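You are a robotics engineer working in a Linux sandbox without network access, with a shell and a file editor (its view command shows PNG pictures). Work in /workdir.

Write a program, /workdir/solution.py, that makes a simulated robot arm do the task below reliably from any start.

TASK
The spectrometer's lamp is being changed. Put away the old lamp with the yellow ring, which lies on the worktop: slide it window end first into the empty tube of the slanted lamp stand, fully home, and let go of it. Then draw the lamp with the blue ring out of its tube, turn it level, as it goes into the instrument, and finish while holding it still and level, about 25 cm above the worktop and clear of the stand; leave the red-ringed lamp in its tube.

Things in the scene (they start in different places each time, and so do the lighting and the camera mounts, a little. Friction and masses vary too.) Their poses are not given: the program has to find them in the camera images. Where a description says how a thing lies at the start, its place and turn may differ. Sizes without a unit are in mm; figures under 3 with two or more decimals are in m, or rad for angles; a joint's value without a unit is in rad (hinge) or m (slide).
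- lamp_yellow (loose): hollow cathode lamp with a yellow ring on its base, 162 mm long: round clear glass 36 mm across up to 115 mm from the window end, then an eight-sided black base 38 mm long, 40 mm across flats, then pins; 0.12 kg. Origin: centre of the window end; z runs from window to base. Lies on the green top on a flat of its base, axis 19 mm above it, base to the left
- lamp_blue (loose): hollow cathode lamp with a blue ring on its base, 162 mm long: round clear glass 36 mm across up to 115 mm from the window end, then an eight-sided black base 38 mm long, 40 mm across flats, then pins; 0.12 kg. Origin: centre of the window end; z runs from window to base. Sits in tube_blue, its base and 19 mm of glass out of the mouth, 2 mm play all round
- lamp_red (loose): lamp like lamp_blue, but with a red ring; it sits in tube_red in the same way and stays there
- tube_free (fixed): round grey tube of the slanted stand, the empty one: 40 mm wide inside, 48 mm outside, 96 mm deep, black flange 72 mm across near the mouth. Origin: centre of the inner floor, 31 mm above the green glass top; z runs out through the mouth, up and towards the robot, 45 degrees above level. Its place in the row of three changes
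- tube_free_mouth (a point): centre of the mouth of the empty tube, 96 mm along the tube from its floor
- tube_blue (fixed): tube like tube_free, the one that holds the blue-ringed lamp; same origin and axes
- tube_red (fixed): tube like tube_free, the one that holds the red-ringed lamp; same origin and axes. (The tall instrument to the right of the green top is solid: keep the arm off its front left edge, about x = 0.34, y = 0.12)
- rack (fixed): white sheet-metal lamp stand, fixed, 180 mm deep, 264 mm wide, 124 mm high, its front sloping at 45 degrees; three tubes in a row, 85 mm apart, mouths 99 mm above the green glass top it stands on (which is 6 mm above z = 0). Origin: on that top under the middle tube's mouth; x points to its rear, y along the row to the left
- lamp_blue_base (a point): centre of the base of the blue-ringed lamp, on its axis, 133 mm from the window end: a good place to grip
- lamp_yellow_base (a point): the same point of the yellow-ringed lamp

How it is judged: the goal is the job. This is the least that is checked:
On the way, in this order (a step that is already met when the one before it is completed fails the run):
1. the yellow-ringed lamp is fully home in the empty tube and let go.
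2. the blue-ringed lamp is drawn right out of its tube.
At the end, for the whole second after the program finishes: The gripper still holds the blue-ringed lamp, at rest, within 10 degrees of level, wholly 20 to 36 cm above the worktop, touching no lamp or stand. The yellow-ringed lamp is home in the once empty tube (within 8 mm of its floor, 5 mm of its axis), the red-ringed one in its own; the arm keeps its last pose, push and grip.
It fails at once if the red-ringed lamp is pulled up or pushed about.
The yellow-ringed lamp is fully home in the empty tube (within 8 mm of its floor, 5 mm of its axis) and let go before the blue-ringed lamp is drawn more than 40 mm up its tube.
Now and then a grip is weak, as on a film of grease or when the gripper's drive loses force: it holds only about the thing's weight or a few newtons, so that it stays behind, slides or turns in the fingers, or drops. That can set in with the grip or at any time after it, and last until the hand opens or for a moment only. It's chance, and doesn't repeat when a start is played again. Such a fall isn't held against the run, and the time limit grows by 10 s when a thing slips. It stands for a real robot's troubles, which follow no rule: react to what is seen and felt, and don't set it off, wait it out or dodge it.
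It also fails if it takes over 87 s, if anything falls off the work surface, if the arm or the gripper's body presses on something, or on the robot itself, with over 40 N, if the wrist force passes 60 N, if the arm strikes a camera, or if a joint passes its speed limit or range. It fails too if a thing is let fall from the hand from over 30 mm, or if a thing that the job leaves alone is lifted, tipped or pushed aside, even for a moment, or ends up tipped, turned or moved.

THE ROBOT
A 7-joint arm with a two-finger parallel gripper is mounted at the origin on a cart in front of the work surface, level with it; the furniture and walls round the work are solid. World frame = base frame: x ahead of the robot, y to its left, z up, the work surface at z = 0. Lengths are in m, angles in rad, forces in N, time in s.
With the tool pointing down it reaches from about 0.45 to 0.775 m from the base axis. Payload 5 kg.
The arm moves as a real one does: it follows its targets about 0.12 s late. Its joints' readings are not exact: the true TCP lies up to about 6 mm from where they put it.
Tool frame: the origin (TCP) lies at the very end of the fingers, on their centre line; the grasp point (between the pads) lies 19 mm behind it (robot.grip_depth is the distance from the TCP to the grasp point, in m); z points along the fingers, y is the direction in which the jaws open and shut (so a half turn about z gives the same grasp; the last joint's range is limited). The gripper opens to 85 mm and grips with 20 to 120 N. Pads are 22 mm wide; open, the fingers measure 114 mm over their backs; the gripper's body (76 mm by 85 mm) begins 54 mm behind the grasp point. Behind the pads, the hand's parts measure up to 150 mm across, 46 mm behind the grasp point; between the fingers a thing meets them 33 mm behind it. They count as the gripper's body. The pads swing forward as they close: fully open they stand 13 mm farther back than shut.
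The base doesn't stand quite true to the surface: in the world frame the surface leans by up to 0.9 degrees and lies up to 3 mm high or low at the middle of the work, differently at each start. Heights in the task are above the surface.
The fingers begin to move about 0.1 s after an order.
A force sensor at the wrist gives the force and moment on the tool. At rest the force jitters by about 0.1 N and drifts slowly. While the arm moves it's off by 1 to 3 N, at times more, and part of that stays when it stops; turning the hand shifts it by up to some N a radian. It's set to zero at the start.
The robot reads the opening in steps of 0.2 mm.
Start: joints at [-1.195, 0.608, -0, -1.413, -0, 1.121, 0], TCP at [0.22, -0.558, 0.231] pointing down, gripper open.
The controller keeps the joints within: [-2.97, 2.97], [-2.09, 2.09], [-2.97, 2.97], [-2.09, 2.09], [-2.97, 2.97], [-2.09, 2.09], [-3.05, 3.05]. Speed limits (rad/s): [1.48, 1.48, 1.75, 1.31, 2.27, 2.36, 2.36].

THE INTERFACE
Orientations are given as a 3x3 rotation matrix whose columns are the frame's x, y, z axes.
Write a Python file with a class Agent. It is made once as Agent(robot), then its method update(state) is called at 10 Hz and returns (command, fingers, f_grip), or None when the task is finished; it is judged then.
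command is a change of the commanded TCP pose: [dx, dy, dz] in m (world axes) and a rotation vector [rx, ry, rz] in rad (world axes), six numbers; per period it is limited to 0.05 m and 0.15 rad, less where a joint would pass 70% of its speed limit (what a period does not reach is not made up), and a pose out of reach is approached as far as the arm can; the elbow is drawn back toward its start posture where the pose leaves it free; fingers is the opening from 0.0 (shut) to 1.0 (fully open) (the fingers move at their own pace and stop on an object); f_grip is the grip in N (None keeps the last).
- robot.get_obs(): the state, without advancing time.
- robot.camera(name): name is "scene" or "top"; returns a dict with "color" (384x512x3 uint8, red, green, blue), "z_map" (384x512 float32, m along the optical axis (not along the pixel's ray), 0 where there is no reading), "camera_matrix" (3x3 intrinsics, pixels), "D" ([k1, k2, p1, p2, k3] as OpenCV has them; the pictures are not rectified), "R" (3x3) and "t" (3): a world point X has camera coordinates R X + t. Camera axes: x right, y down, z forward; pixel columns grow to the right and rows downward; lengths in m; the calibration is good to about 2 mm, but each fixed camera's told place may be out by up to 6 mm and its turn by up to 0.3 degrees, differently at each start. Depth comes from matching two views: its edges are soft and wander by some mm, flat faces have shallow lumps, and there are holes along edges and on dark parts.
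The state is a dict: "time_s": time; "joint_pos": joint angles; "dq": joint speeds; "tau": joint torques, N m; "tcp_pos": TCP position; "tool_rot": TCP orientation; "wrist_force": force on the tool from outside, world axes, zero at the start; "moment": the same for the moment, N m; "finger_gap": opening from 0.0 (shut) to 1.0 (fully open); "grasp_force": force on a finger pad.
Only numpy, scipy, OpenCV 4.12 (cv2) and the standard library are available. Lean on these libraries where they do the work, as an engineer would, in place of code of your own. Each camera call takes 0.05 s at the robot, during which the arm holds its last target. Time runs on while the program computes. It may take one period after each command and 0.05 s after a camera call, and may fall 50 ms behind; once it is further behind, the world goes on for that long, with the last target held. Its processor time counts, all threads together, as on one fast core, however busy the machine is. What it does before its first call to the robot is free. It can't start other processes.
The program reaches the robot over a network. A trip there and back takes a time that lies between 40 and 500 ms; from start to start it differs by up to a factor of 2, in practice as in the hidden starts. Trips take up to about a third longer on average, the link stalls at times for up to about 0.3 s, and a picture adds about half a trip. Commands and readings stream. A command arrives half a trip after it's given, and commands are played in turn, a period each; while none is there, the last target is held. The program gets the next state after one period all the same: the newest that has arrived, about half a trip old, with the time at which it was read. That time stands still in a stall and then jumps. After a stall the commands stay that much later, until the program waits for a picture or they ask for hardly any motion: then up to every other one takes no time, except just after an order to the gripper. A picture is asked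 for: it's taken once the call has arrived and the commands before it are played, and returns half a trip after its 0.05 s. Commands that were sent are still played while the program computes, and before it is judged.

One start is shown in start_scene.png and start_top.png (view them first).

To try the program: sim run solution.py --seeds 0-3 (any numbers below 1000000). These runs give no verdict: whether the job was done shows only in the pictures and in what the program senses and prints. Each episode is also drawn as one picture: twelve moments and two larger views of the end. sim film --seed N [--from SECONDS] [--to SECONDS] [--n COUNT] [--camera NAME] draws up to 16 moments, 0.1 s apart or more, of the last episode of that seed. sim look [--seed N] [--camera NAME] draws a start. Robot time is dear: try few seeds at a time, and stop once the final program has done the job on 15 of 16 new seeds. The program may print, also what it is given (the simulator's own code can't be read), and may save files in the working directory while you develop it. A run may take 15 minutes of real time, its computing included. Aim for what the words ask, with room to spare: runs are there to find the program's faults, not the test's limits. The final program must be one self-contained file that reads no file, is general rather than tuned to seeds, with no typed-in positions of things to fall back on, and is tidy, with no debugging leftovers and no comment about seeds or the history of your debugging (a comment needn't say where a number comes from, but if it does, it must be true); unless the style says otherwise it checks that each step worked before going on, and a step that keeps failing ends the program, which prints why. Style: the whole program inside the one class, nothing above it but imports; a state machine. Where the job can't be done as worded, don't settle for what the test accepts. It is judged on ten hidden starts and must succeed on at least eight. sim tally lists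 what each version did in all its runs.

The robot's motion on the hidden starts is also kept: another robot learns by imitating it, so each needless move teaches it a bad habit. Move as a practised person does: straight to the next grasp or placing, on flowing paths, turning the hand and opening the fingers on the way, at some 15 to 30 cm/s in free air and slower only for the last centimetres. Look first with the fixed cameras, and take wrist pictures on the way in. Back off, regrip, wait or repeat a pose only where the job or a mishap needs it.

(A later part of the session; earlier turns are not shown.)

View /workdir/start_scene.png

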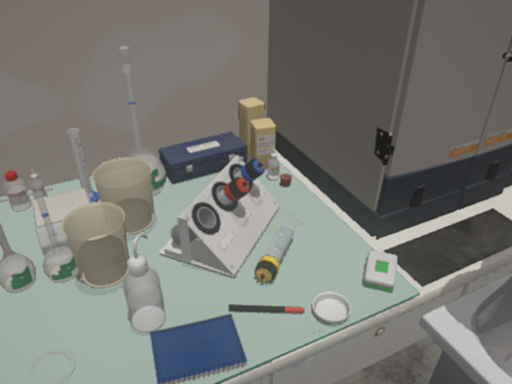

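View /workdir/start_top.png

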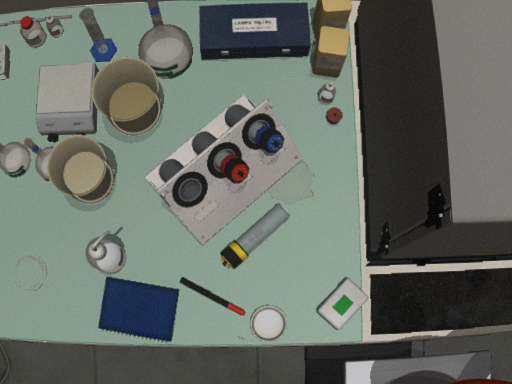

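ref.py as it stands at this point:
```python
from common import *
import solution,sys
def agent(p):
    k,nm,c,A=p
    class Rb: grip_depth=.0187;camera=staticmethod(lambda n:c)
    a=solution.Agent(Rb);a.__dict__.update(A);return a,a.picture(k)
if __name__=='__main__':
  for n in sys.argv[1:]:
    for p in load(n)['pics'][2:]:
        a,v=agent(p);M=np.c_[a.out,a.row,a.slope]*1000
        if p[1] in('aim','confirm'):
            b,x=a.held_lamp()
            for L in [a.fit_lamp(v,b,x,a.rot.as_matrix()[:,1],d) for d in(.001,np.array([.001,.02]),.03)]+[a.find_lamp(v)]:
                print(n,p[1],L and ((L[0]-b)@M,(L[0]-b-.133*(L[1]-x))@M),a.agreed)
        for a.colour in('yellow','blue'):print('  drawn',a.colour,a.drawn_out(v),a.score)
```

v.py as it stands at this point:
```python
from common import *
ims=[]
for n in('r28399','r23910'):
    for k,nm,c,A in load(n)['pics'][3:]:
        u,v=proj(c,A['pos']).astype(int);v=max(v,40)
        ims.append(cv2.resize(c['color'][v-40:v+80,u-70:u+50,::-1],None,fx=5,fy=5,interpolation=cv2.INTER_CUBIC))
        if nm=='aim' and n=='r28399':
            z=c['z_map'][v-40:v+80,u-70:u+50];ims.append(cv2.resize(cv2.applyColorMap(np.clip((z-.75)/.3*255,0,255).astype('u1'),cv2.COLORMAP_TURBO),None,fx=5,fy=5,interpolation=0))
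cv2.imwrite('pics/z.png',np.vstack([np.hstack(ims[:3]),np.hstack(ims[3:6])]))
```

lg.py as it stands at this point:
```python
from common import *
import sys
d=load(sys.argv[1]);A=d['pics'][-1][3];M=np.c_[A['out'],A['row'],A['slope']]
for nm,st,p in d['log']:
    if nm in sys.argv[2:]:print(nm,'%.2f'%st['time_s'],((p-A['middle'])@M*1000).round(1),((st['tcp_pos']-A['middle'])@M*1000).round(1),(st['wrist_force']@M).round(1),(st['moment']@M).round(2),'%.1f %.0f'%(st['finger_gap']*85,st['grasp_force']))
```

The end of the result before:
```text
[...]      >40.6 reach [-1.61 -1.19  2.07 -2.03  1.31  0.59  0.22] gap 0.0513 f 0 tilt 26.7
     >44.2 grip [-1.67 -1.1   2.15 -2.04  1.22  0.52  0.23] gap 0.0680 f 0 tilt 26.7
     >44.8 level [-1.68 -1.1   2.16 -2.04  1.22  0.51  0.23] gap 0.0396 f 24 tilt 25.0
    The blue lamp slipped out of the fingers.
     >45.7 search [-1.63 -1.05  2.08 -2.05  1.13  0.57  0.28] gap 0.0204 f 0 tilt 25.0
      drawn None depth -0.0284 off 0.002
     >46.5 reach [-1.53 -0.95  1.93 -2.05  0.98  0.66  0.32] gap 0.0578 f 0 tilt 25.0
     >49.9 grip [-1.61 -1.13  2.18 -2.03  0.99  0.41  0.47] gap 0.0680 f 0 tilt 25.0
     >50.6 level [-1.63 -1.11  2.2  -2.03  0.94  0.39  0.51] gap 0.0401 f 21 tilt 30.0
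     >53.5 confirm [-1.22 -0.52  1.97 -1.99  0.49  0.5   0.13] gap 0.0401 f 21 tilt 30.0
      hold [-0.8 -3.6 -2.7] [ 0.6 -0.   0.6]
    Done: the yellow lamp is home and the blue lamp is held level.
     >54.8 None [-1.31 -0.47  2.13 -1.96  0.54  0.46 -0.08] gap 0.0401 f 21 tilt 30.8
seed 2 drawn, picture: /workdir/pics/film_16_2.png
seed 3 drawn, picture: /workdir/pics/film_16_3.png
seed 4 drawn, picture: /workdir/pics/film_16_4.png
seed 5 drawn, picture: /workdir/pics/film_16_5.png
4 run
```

```bash
cd /workdir; cat > v.py <<'E'
from ref import *
from scipy.optimize import least_squares
LV=[]
for n in('r12431','r47276','r52178','r33615'):
    d=load(n);A=d['pics'][-1][3];M=np.c_[A['out'],A['row'],A['slope']]
    L=[l for l in d['log'] if l[0] in('wrow','wslope')];p0=L[0][2]
    e=[l for l in d['log'] if l[0]=='enter'][1][1];f0=e['wrist_force']
    X=np.array([(l[1]['tcp_pos']-p0)@M*1000 for l in L]);F=np.array([(l[1]['wrist_force']-f0)@M for l in L]);out=[]
    for j in(1,2):
        m=(abs(X[:,3-j])<.6)&(abs(X[:,0])<1)
        r=least_squares(lambda x:F[m,j]+x[2]*(np.maximum(X[m,j]-x[1],0)+np.minimum(X[m,j]-x[0],0)),[-1,1,5]).x;out.append(r.round(1))
    P=[l for l in d['log'] if l[0]=='push']
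    print(n,*out,np.array([(l[1]['wrist_force']-f0)@M[:,0] for l in P]).round())
    for l in P:
        s=l[1];f=s['wrist_force']-f0;m=s['moment']-e['moment'];A=d['pics'][3][3];b=s['tool_rot']@A['hold'][0]
        if f@M[:,0]>25:LV.append((m-np.cross(b-.133*M[:,0],f))@M[:,1]/(np.cross(s['tool_rot'][:,2],f)@M[:,1]))
print(np.percentile(LV,[10,50,90]))
d=load('r33615');ims=[]
for k,nm,c,A in d['pics'][2:]:
    u,v=proj(c,A['pos']).astype(int);v=max(v,50)
    ims.append(cv2.resize(c['color'][v-50:v+70,u-70:u+50,::-1],None,fx=4,fy=4,interpolation=cv2.INTER_CUBIC))
ims+=[ims[0]*0]*8
cv2.imwrite('pics/z.png',np.vstack([np.hstack(ims[:4]),np.hstack(ims[4:8])]))
for p in d['pics'][5:]:
    a,v=agent(p);print(p[0],p[1],a.find_lamp(v),a.lamp,a.free_place)
E
python3 v.py; sim film --seed 5 --from 32 --to 52 --n 16
```

View /workdir/pics/z.png

```text
r12431 [-1.1  1.   2.9] [-1.8  1.5  1.4] [10. 11. 11. 16. 19.  9. 11. 15. 20. 23. 25. 30. 34. 40. 44. 46. 50. 52.]
r47276 [-1.3  0.4  2.6] [-1.3  1.8  1.5] [12. 14. 19. 19.  9. 10. 12. 14. 18. 22. 25. 29. 31. 34. 38. 42. 44. 47. 49.]
r52178 [-1.7  0.7  4. ] [-2.   1.5  2.3] [30. 31. 31. 18. 13. 15. 17. 20. 27. 30. 34. 36. 41. 45. 49. 51.]
r33615 [-1.2  1.2  3.4] [-1.3  1.8  1.4] [17. 18. 19. 16.  8. 10. 13. 16. 19. 23. 27. 30. 31. 37. 40. 46. 49. 52.]
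[0.217  0.2203 0.2258]
scene search None (array([0.4364, 0.516 , 0.1314]), array([-0.5806, -0.4119,  0.7023])) (array([0.439 , 0.2347, 0.0241]), array([-0.8414,  0.5346,  0.0789]))
top search (array([0.4174, 0.2238, 0.0249]), array([-0.8827,  0.4642,  0.0734])) None (array([0.439 , 0.2347, 0.0241]), array([-0.8414,  0.5346,  0.0789]))
scene search (array([0.4194, 0.2198, 0.0241]), array([-0.8944,  0.4462,  0.0307])) (array([0.4174, 0.2238, 0.0249]), array([-0.8827,  0.4642,  0.0734])) (array([0.439 , 0.2347, 0.0241]), array([-0.8414,  0.5346,  0.0789]))
scene confirm (array([0.3465, 0.446 , 0.2574]), array([-0.8039, -0.5947,  0.0063])) (array([0.4194, 0.2198, 0.0241]), array([-0.8944,  0.4462,  0.0307])) (array([0.439 , 0.2347, 0.0241]), array([-0.8414,  0.5346,  0.0789]))
picture: /workdir/pics/part_0_5.png
```

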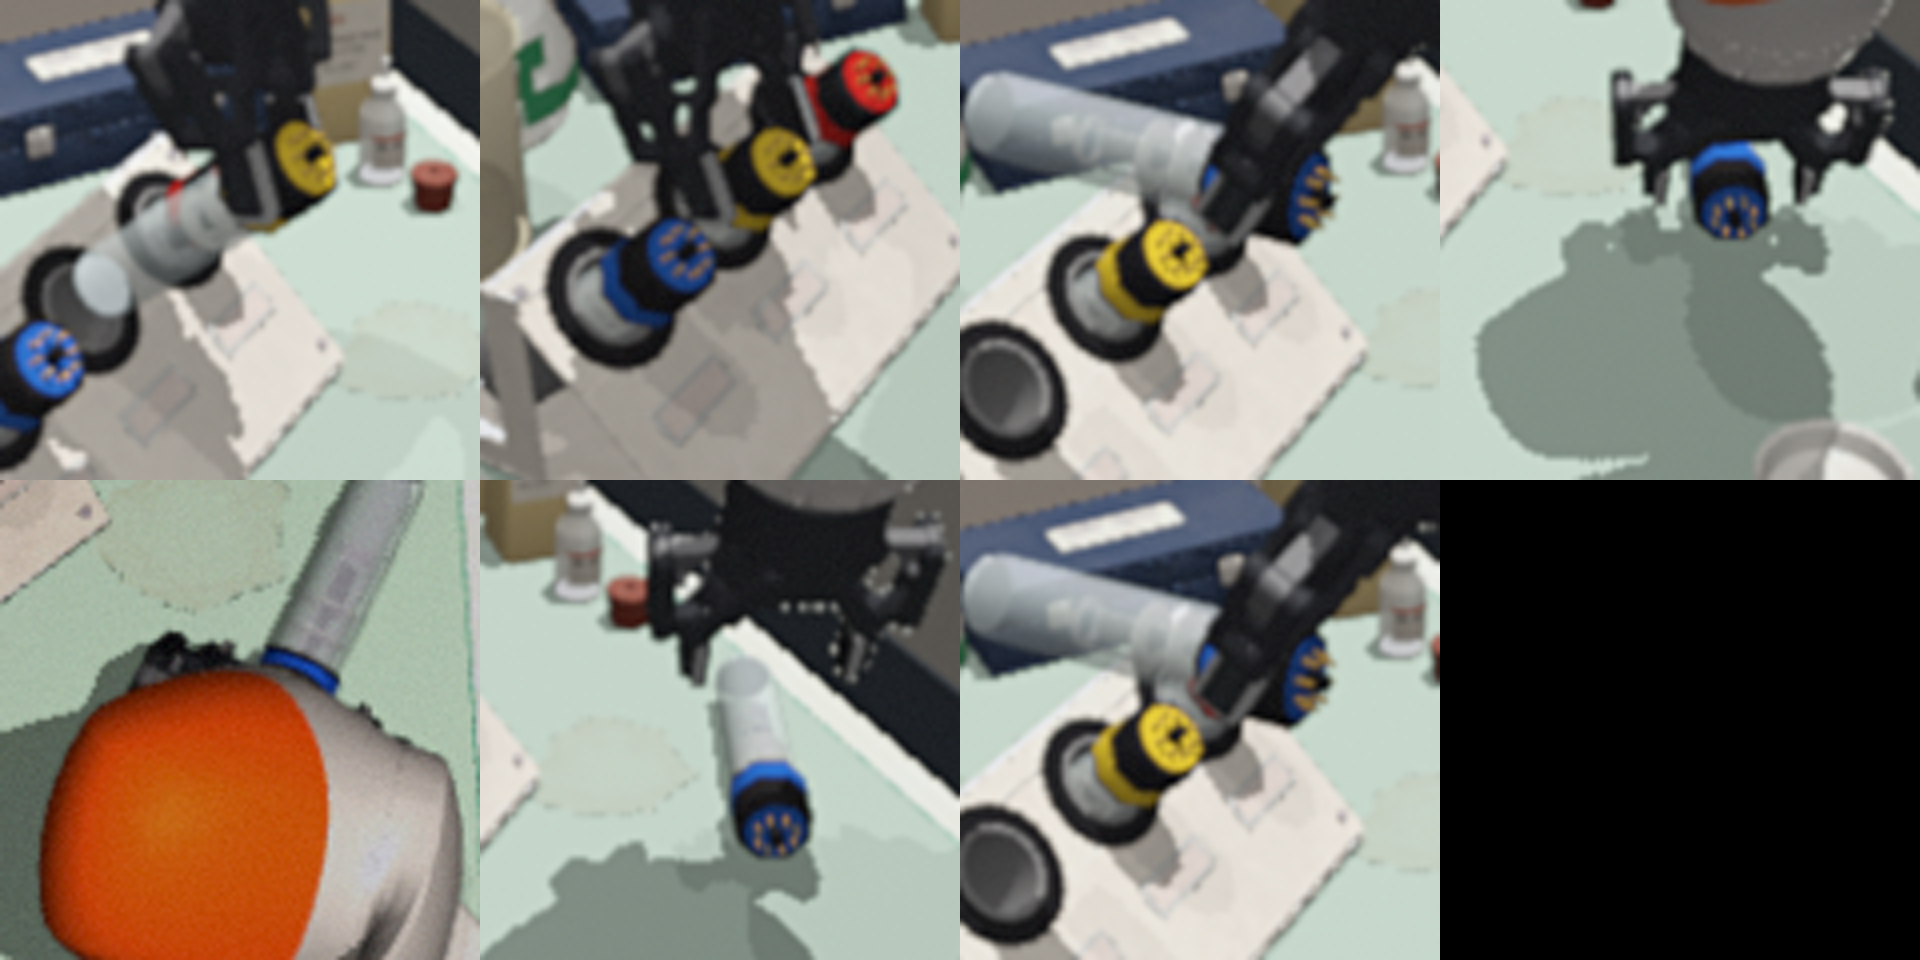

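View /workdir/pics/part_0_5.png

```bash
cd /workdir; python3 lg.py r33615 grip level set_down | awk '$2>37.5 && $2<46'; cat > v.py <<'E'
from ref import *
p=load('r33615')['pics'][4];a,v=agent(p);b,x=a.held_lamp();s=a.rot.as_matrix()[:,1]
print(b,x,a.fit_lamp(v,b,x,s,[.001,.02]),a.find_lamp(v))
o,f=a.lamp_outline(v,b,x,s);print(f.sum(),a.match_edges(v,a.tint(v,'blue')[0],[q[f] for q in o],5)[0].sum(),x@a.unit(v['eye']-b))
E
python3 v.py
```

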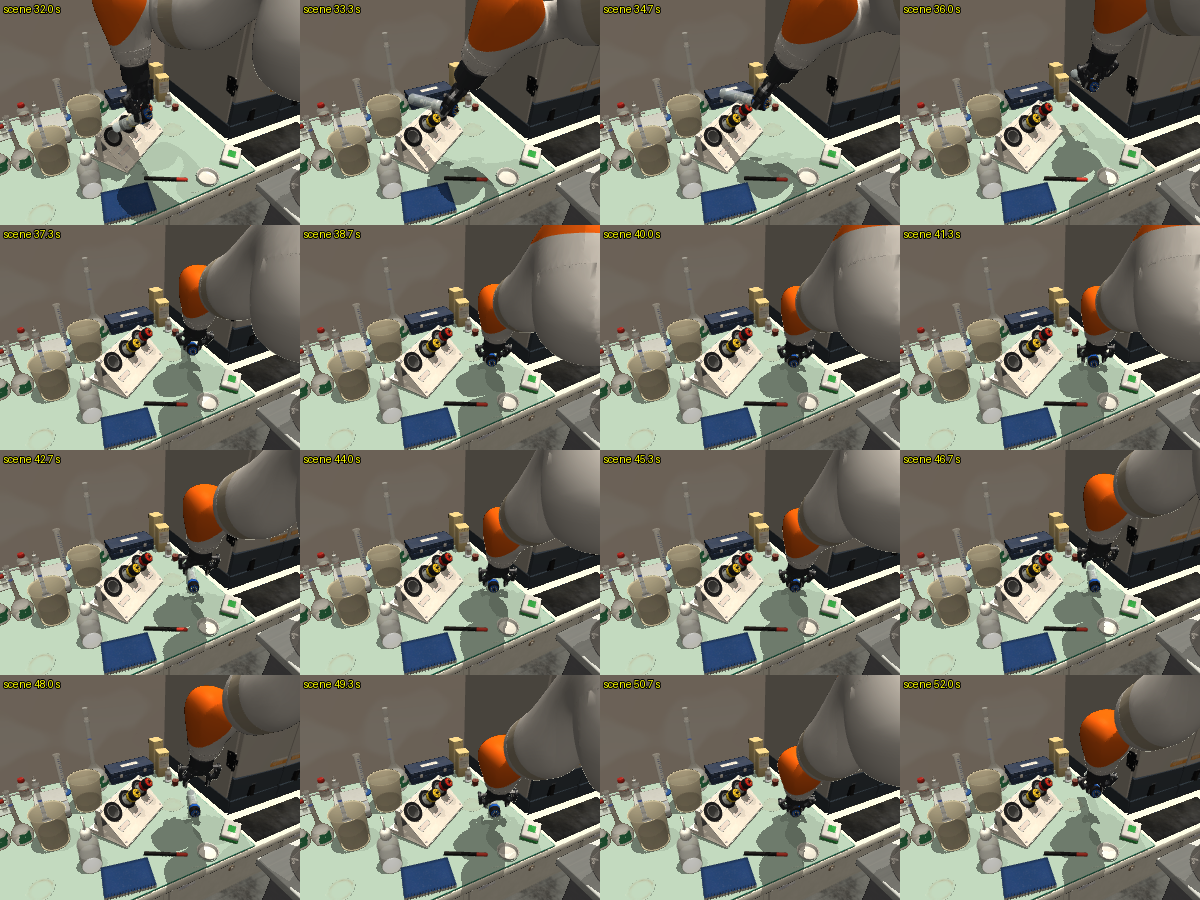

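```text
set_down 37.55 [  79.3 -149.7 -205.3] [  91.2 -147.3 -181.7] [-1.6  0.7 -4.5] [-0.4   0.43  0.46] 39.3 25
set_down 37.57 [  79.3 -149.7 -205.3] [  90.2 -147.3 -182.8] [-2.   0.5 -4.7] [-0.39  0.45  0.47] 39.3 25
set_down 37.76 [  79.3 -149.7 -205.3] [  82.3 -147.6 -190.7] [ 2.4  2.  -0.5] [-0.    0.09  0.16] 39.3 25
set_down 37.85 [  79.3 -149.7 -205.3] [  79.1 -147.7 -193.8] [ 2.5  1.6 -0.9] [-0.02  0.16  0.1 ] 39.3 25
set_down 37.92 [  79.3 -149.7 -205.3] [  77.4 -147.8 -195.6] [ 1.9  1.7 -1.1] [-0.02  0.14  0.13] 39.3 25
set_down 38.04 [  79.3 -149.7 -205.3] [  76.3 -147.8 -196.7] [ 2.6  1.9 -0.7] [-0.02  0.16  0.09] 39.3 25
set_down 38.10 [  79.3 -149.7 -205.3] [  76.2 -147.8 -196.8] [ 2.3  1.6 -0.6] [-0.03  0.16  0.09] 39.3 25
set_down 38.18 [  79.3 -149.7 -205.3] [  76.1 -147.8 -196.9] [ 2.6  1.7 -0.7] [-0.04  0.19  0.08] 39.3 25
set_down 38.33 [  79.3 -149.7 -205.3] [  76.1 -147.8 -196.9] [ 2.7  1.6 -0.8] [-0.03  0.2   0.05] 39.3 25
set_down 38.43 [  79.3 -149.7 -205.3] [  76.1 -147.8 -196.9] [ 2.6  1.6 -0.5] [-0.03  0.21  0.05] 39.3 25
set_down 38.56 [  79.3 -149.7 -205.3] [  76.1 -147.8 -196.9] [ 2.7  1.6 -0.7] [-0.03  0.21  0.05] 39.3 25
set_down 38.64 [  79.3 -149.7 -205.3] [  76.1 -147.8 -196.9] [ 2.7  1.6 -0.7] [-0.03  0.21  0.05] 39.3 25
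set_down 38.72 [  79.3 -149.7 -205.3] [  76.1 -147.8 -196.9] [ 2.8  1.6 -0.6] [-0.03  0.21  0.04] 39.3 25
set_down 38.83 [  79.3 -149.7 -205.3] [  76.1 -147.8 -196.9] [ 2.8  1.7 -0.9] [-0.03  0.21  0.05] 39.3 25
set_down 38.92 [  79.3 -149.7 -205.3] [  76.1 -147.8 -196.9] [ 2.8  1.8 -0.8] [-0.04  0.21  0.05] 39.3 25
set_down 39.05 [  76.9 -148.3 -199. ] [  76.1 -147.8 -196.9] [ 2.6  1.8 -0.8] [-0.03  0.21  0.06] 39.3 25
set_down 39.15 [  78.5 -149.2 -203.2] [  76.1 -147.8 -196.9] [ 2.7  1.7 -0.8] [-0.03  0.2   0.05] 39.3 25
set_down 39.23 [  79.3 -149.7 -205.3] [  76.1 -147.8 -196.9] [ 2.7  1.6 -0.8] [-0.03  0.2   0.04] 39.3 25
set_down 39.32 [  79.3 -149.7 -205.3] [  76.1 -147.8 -196.9] [ 2.9  1.5 -0.6] [-0.03  0.2   0.05] 39.3 25
set_down 39.46 [  79.3 -149.7 -205.3] [  76.2 -147.8 -197.1] [1.8 1.4 0.1] [0.06 0.02 0.17] 39.3 25
set_down 39.54 [  79.3 -149.7 -205.3] [  76.7 -148.2 -198.3] [1.5 1.4 0.7] [ 0.12 -0.05  0.17] 39.3 25
set_down 39.64 [  79.3 -149.7 -205.3] [  77.8 -148.8 -201.6] [ 1.8  1.4 -0.5] [0.1  0.02 0.11] 39.3 25
set_down 39.73 [  78.2 -149.7 -206.4] [  78.7 -149.4 -203.9] [6.7 2.5 6.1] [ 0.44 -0.63  0.03] 39.3 25
set_down 39.77 [  77.8 -149.7 -206.8] [  78.9 -149.7 -204.3] [9.  3.5 9.4] [ 0.53 -0.89  0.05] 39.3 26
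set_down 39.94 [  79.5 -149.7 -205.1] [  79.1 -149.8 -204.4] [ 9.9  4.2 13.2] [ 0.68 -1.29  0.08] 39.3 26
grip 44.23 [  83.9 -149.7 -208.8] [  84.6 -149.3 -208.5] [ 0.4  0.5 -2.3] [-0.24  0.33  0.32] 68.0 0
grip 44.33 [  83.9 -149.7 -208.8] [  84.1 -149.6 -208.8] [ 0.9  0.7 -2.1] [-0.26  0.33  0.32] 68.0 0
grip 44.42 [  83.9 -149.7 -208.8] [  83.9 -149.6 -208.9] [ 1.   0.7 -2. ] [-0.25  0.33  0.32] 68.0 0
grip 44.52 [  83.9 -149.7 -208.8] [  83.9 -149.6 -208.9] [ 0.9  0.8 -2. ] [-0.25  0.33  0.33] 68.0 0
grip 44.60 [  83.9 -149.7 -208.8] [  83.9 -149.6 -208.9] [ 0.9  0.9 -1.9] [-0.24  0.33  0.33] 68.0 0
grip 44.72 [  83.9 -149.7 -208.8] [  83.9 -149.6 -208.9] [ 0.8  0.7 -1.9] [-0.25  0.33  0.32] 53.7 0
level 44.83 [  86.2 -149.6 -206.5] [  83.9 -149.6 -208.9] [3.9 1.1 0.6] [-0.09  0.18  0.26] 39.6 24
level 44.92 [  89.6 -149.5 -203. ] [  83.9 -149.7 -208.8] [4.1 1.3 0.5] [-0.12  0.31  0.15] 39.6 24
level 45.03 [  93.7 -149.4 -198.8] [  83.9 -149.6 -208.9] [ 0.9  0.6 -1.8] [-0.22  0.31  0.29] 39.4 22
level 45.10 [ 100.8 -148.9 -191.4] [  83.9 -149.6 -208.9] [ 0.6  0.8 -2. ] [-0.23  0.31  0.33] 39.7 4
level 45.22 [ 110.9 -147.7 -180.7] [  84.4 -149.5 -208.5] [ 0.6  1.1 -2.5] [-0.26  0.31  0.37] 39.7 3
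level 45.30 [ 121.5 -145.9 -169.2] [  86.  -149.5 -206.9] [-0.   0.9 -2.5] [-0.26  0.31  0.38] 39.7 3
level 45.40 [ 131.8 -143.4 -157.7] [  89.  -149.4 -203.8] [ 0.4  0.6 -2.2] [-0.27  0.38  0.32] 39.7 2
level 45.52 [ 141.9 -140.1 -146.2] [  94.6 -149.1 -198. ] [ 0.4  0.9 -2.7] [-0.27  0.37  0.31] 39.7 3
level 45.62 [ 151.6 -136.  -134.6] [ 101.1 -148.6 -191.1] [ 0.1  0.9 -2.5] [-0.25  0.36  0.33] 33.7 0
[0.3437 0.4502 0.2605] [-0.8156 -0.5786  0.    ] (None, 0) (array([0.3423, 0.4851, 0.2716]), array([-0.8528, -0.5192, -0.0565]))
42 8 0.4311593815346846
```

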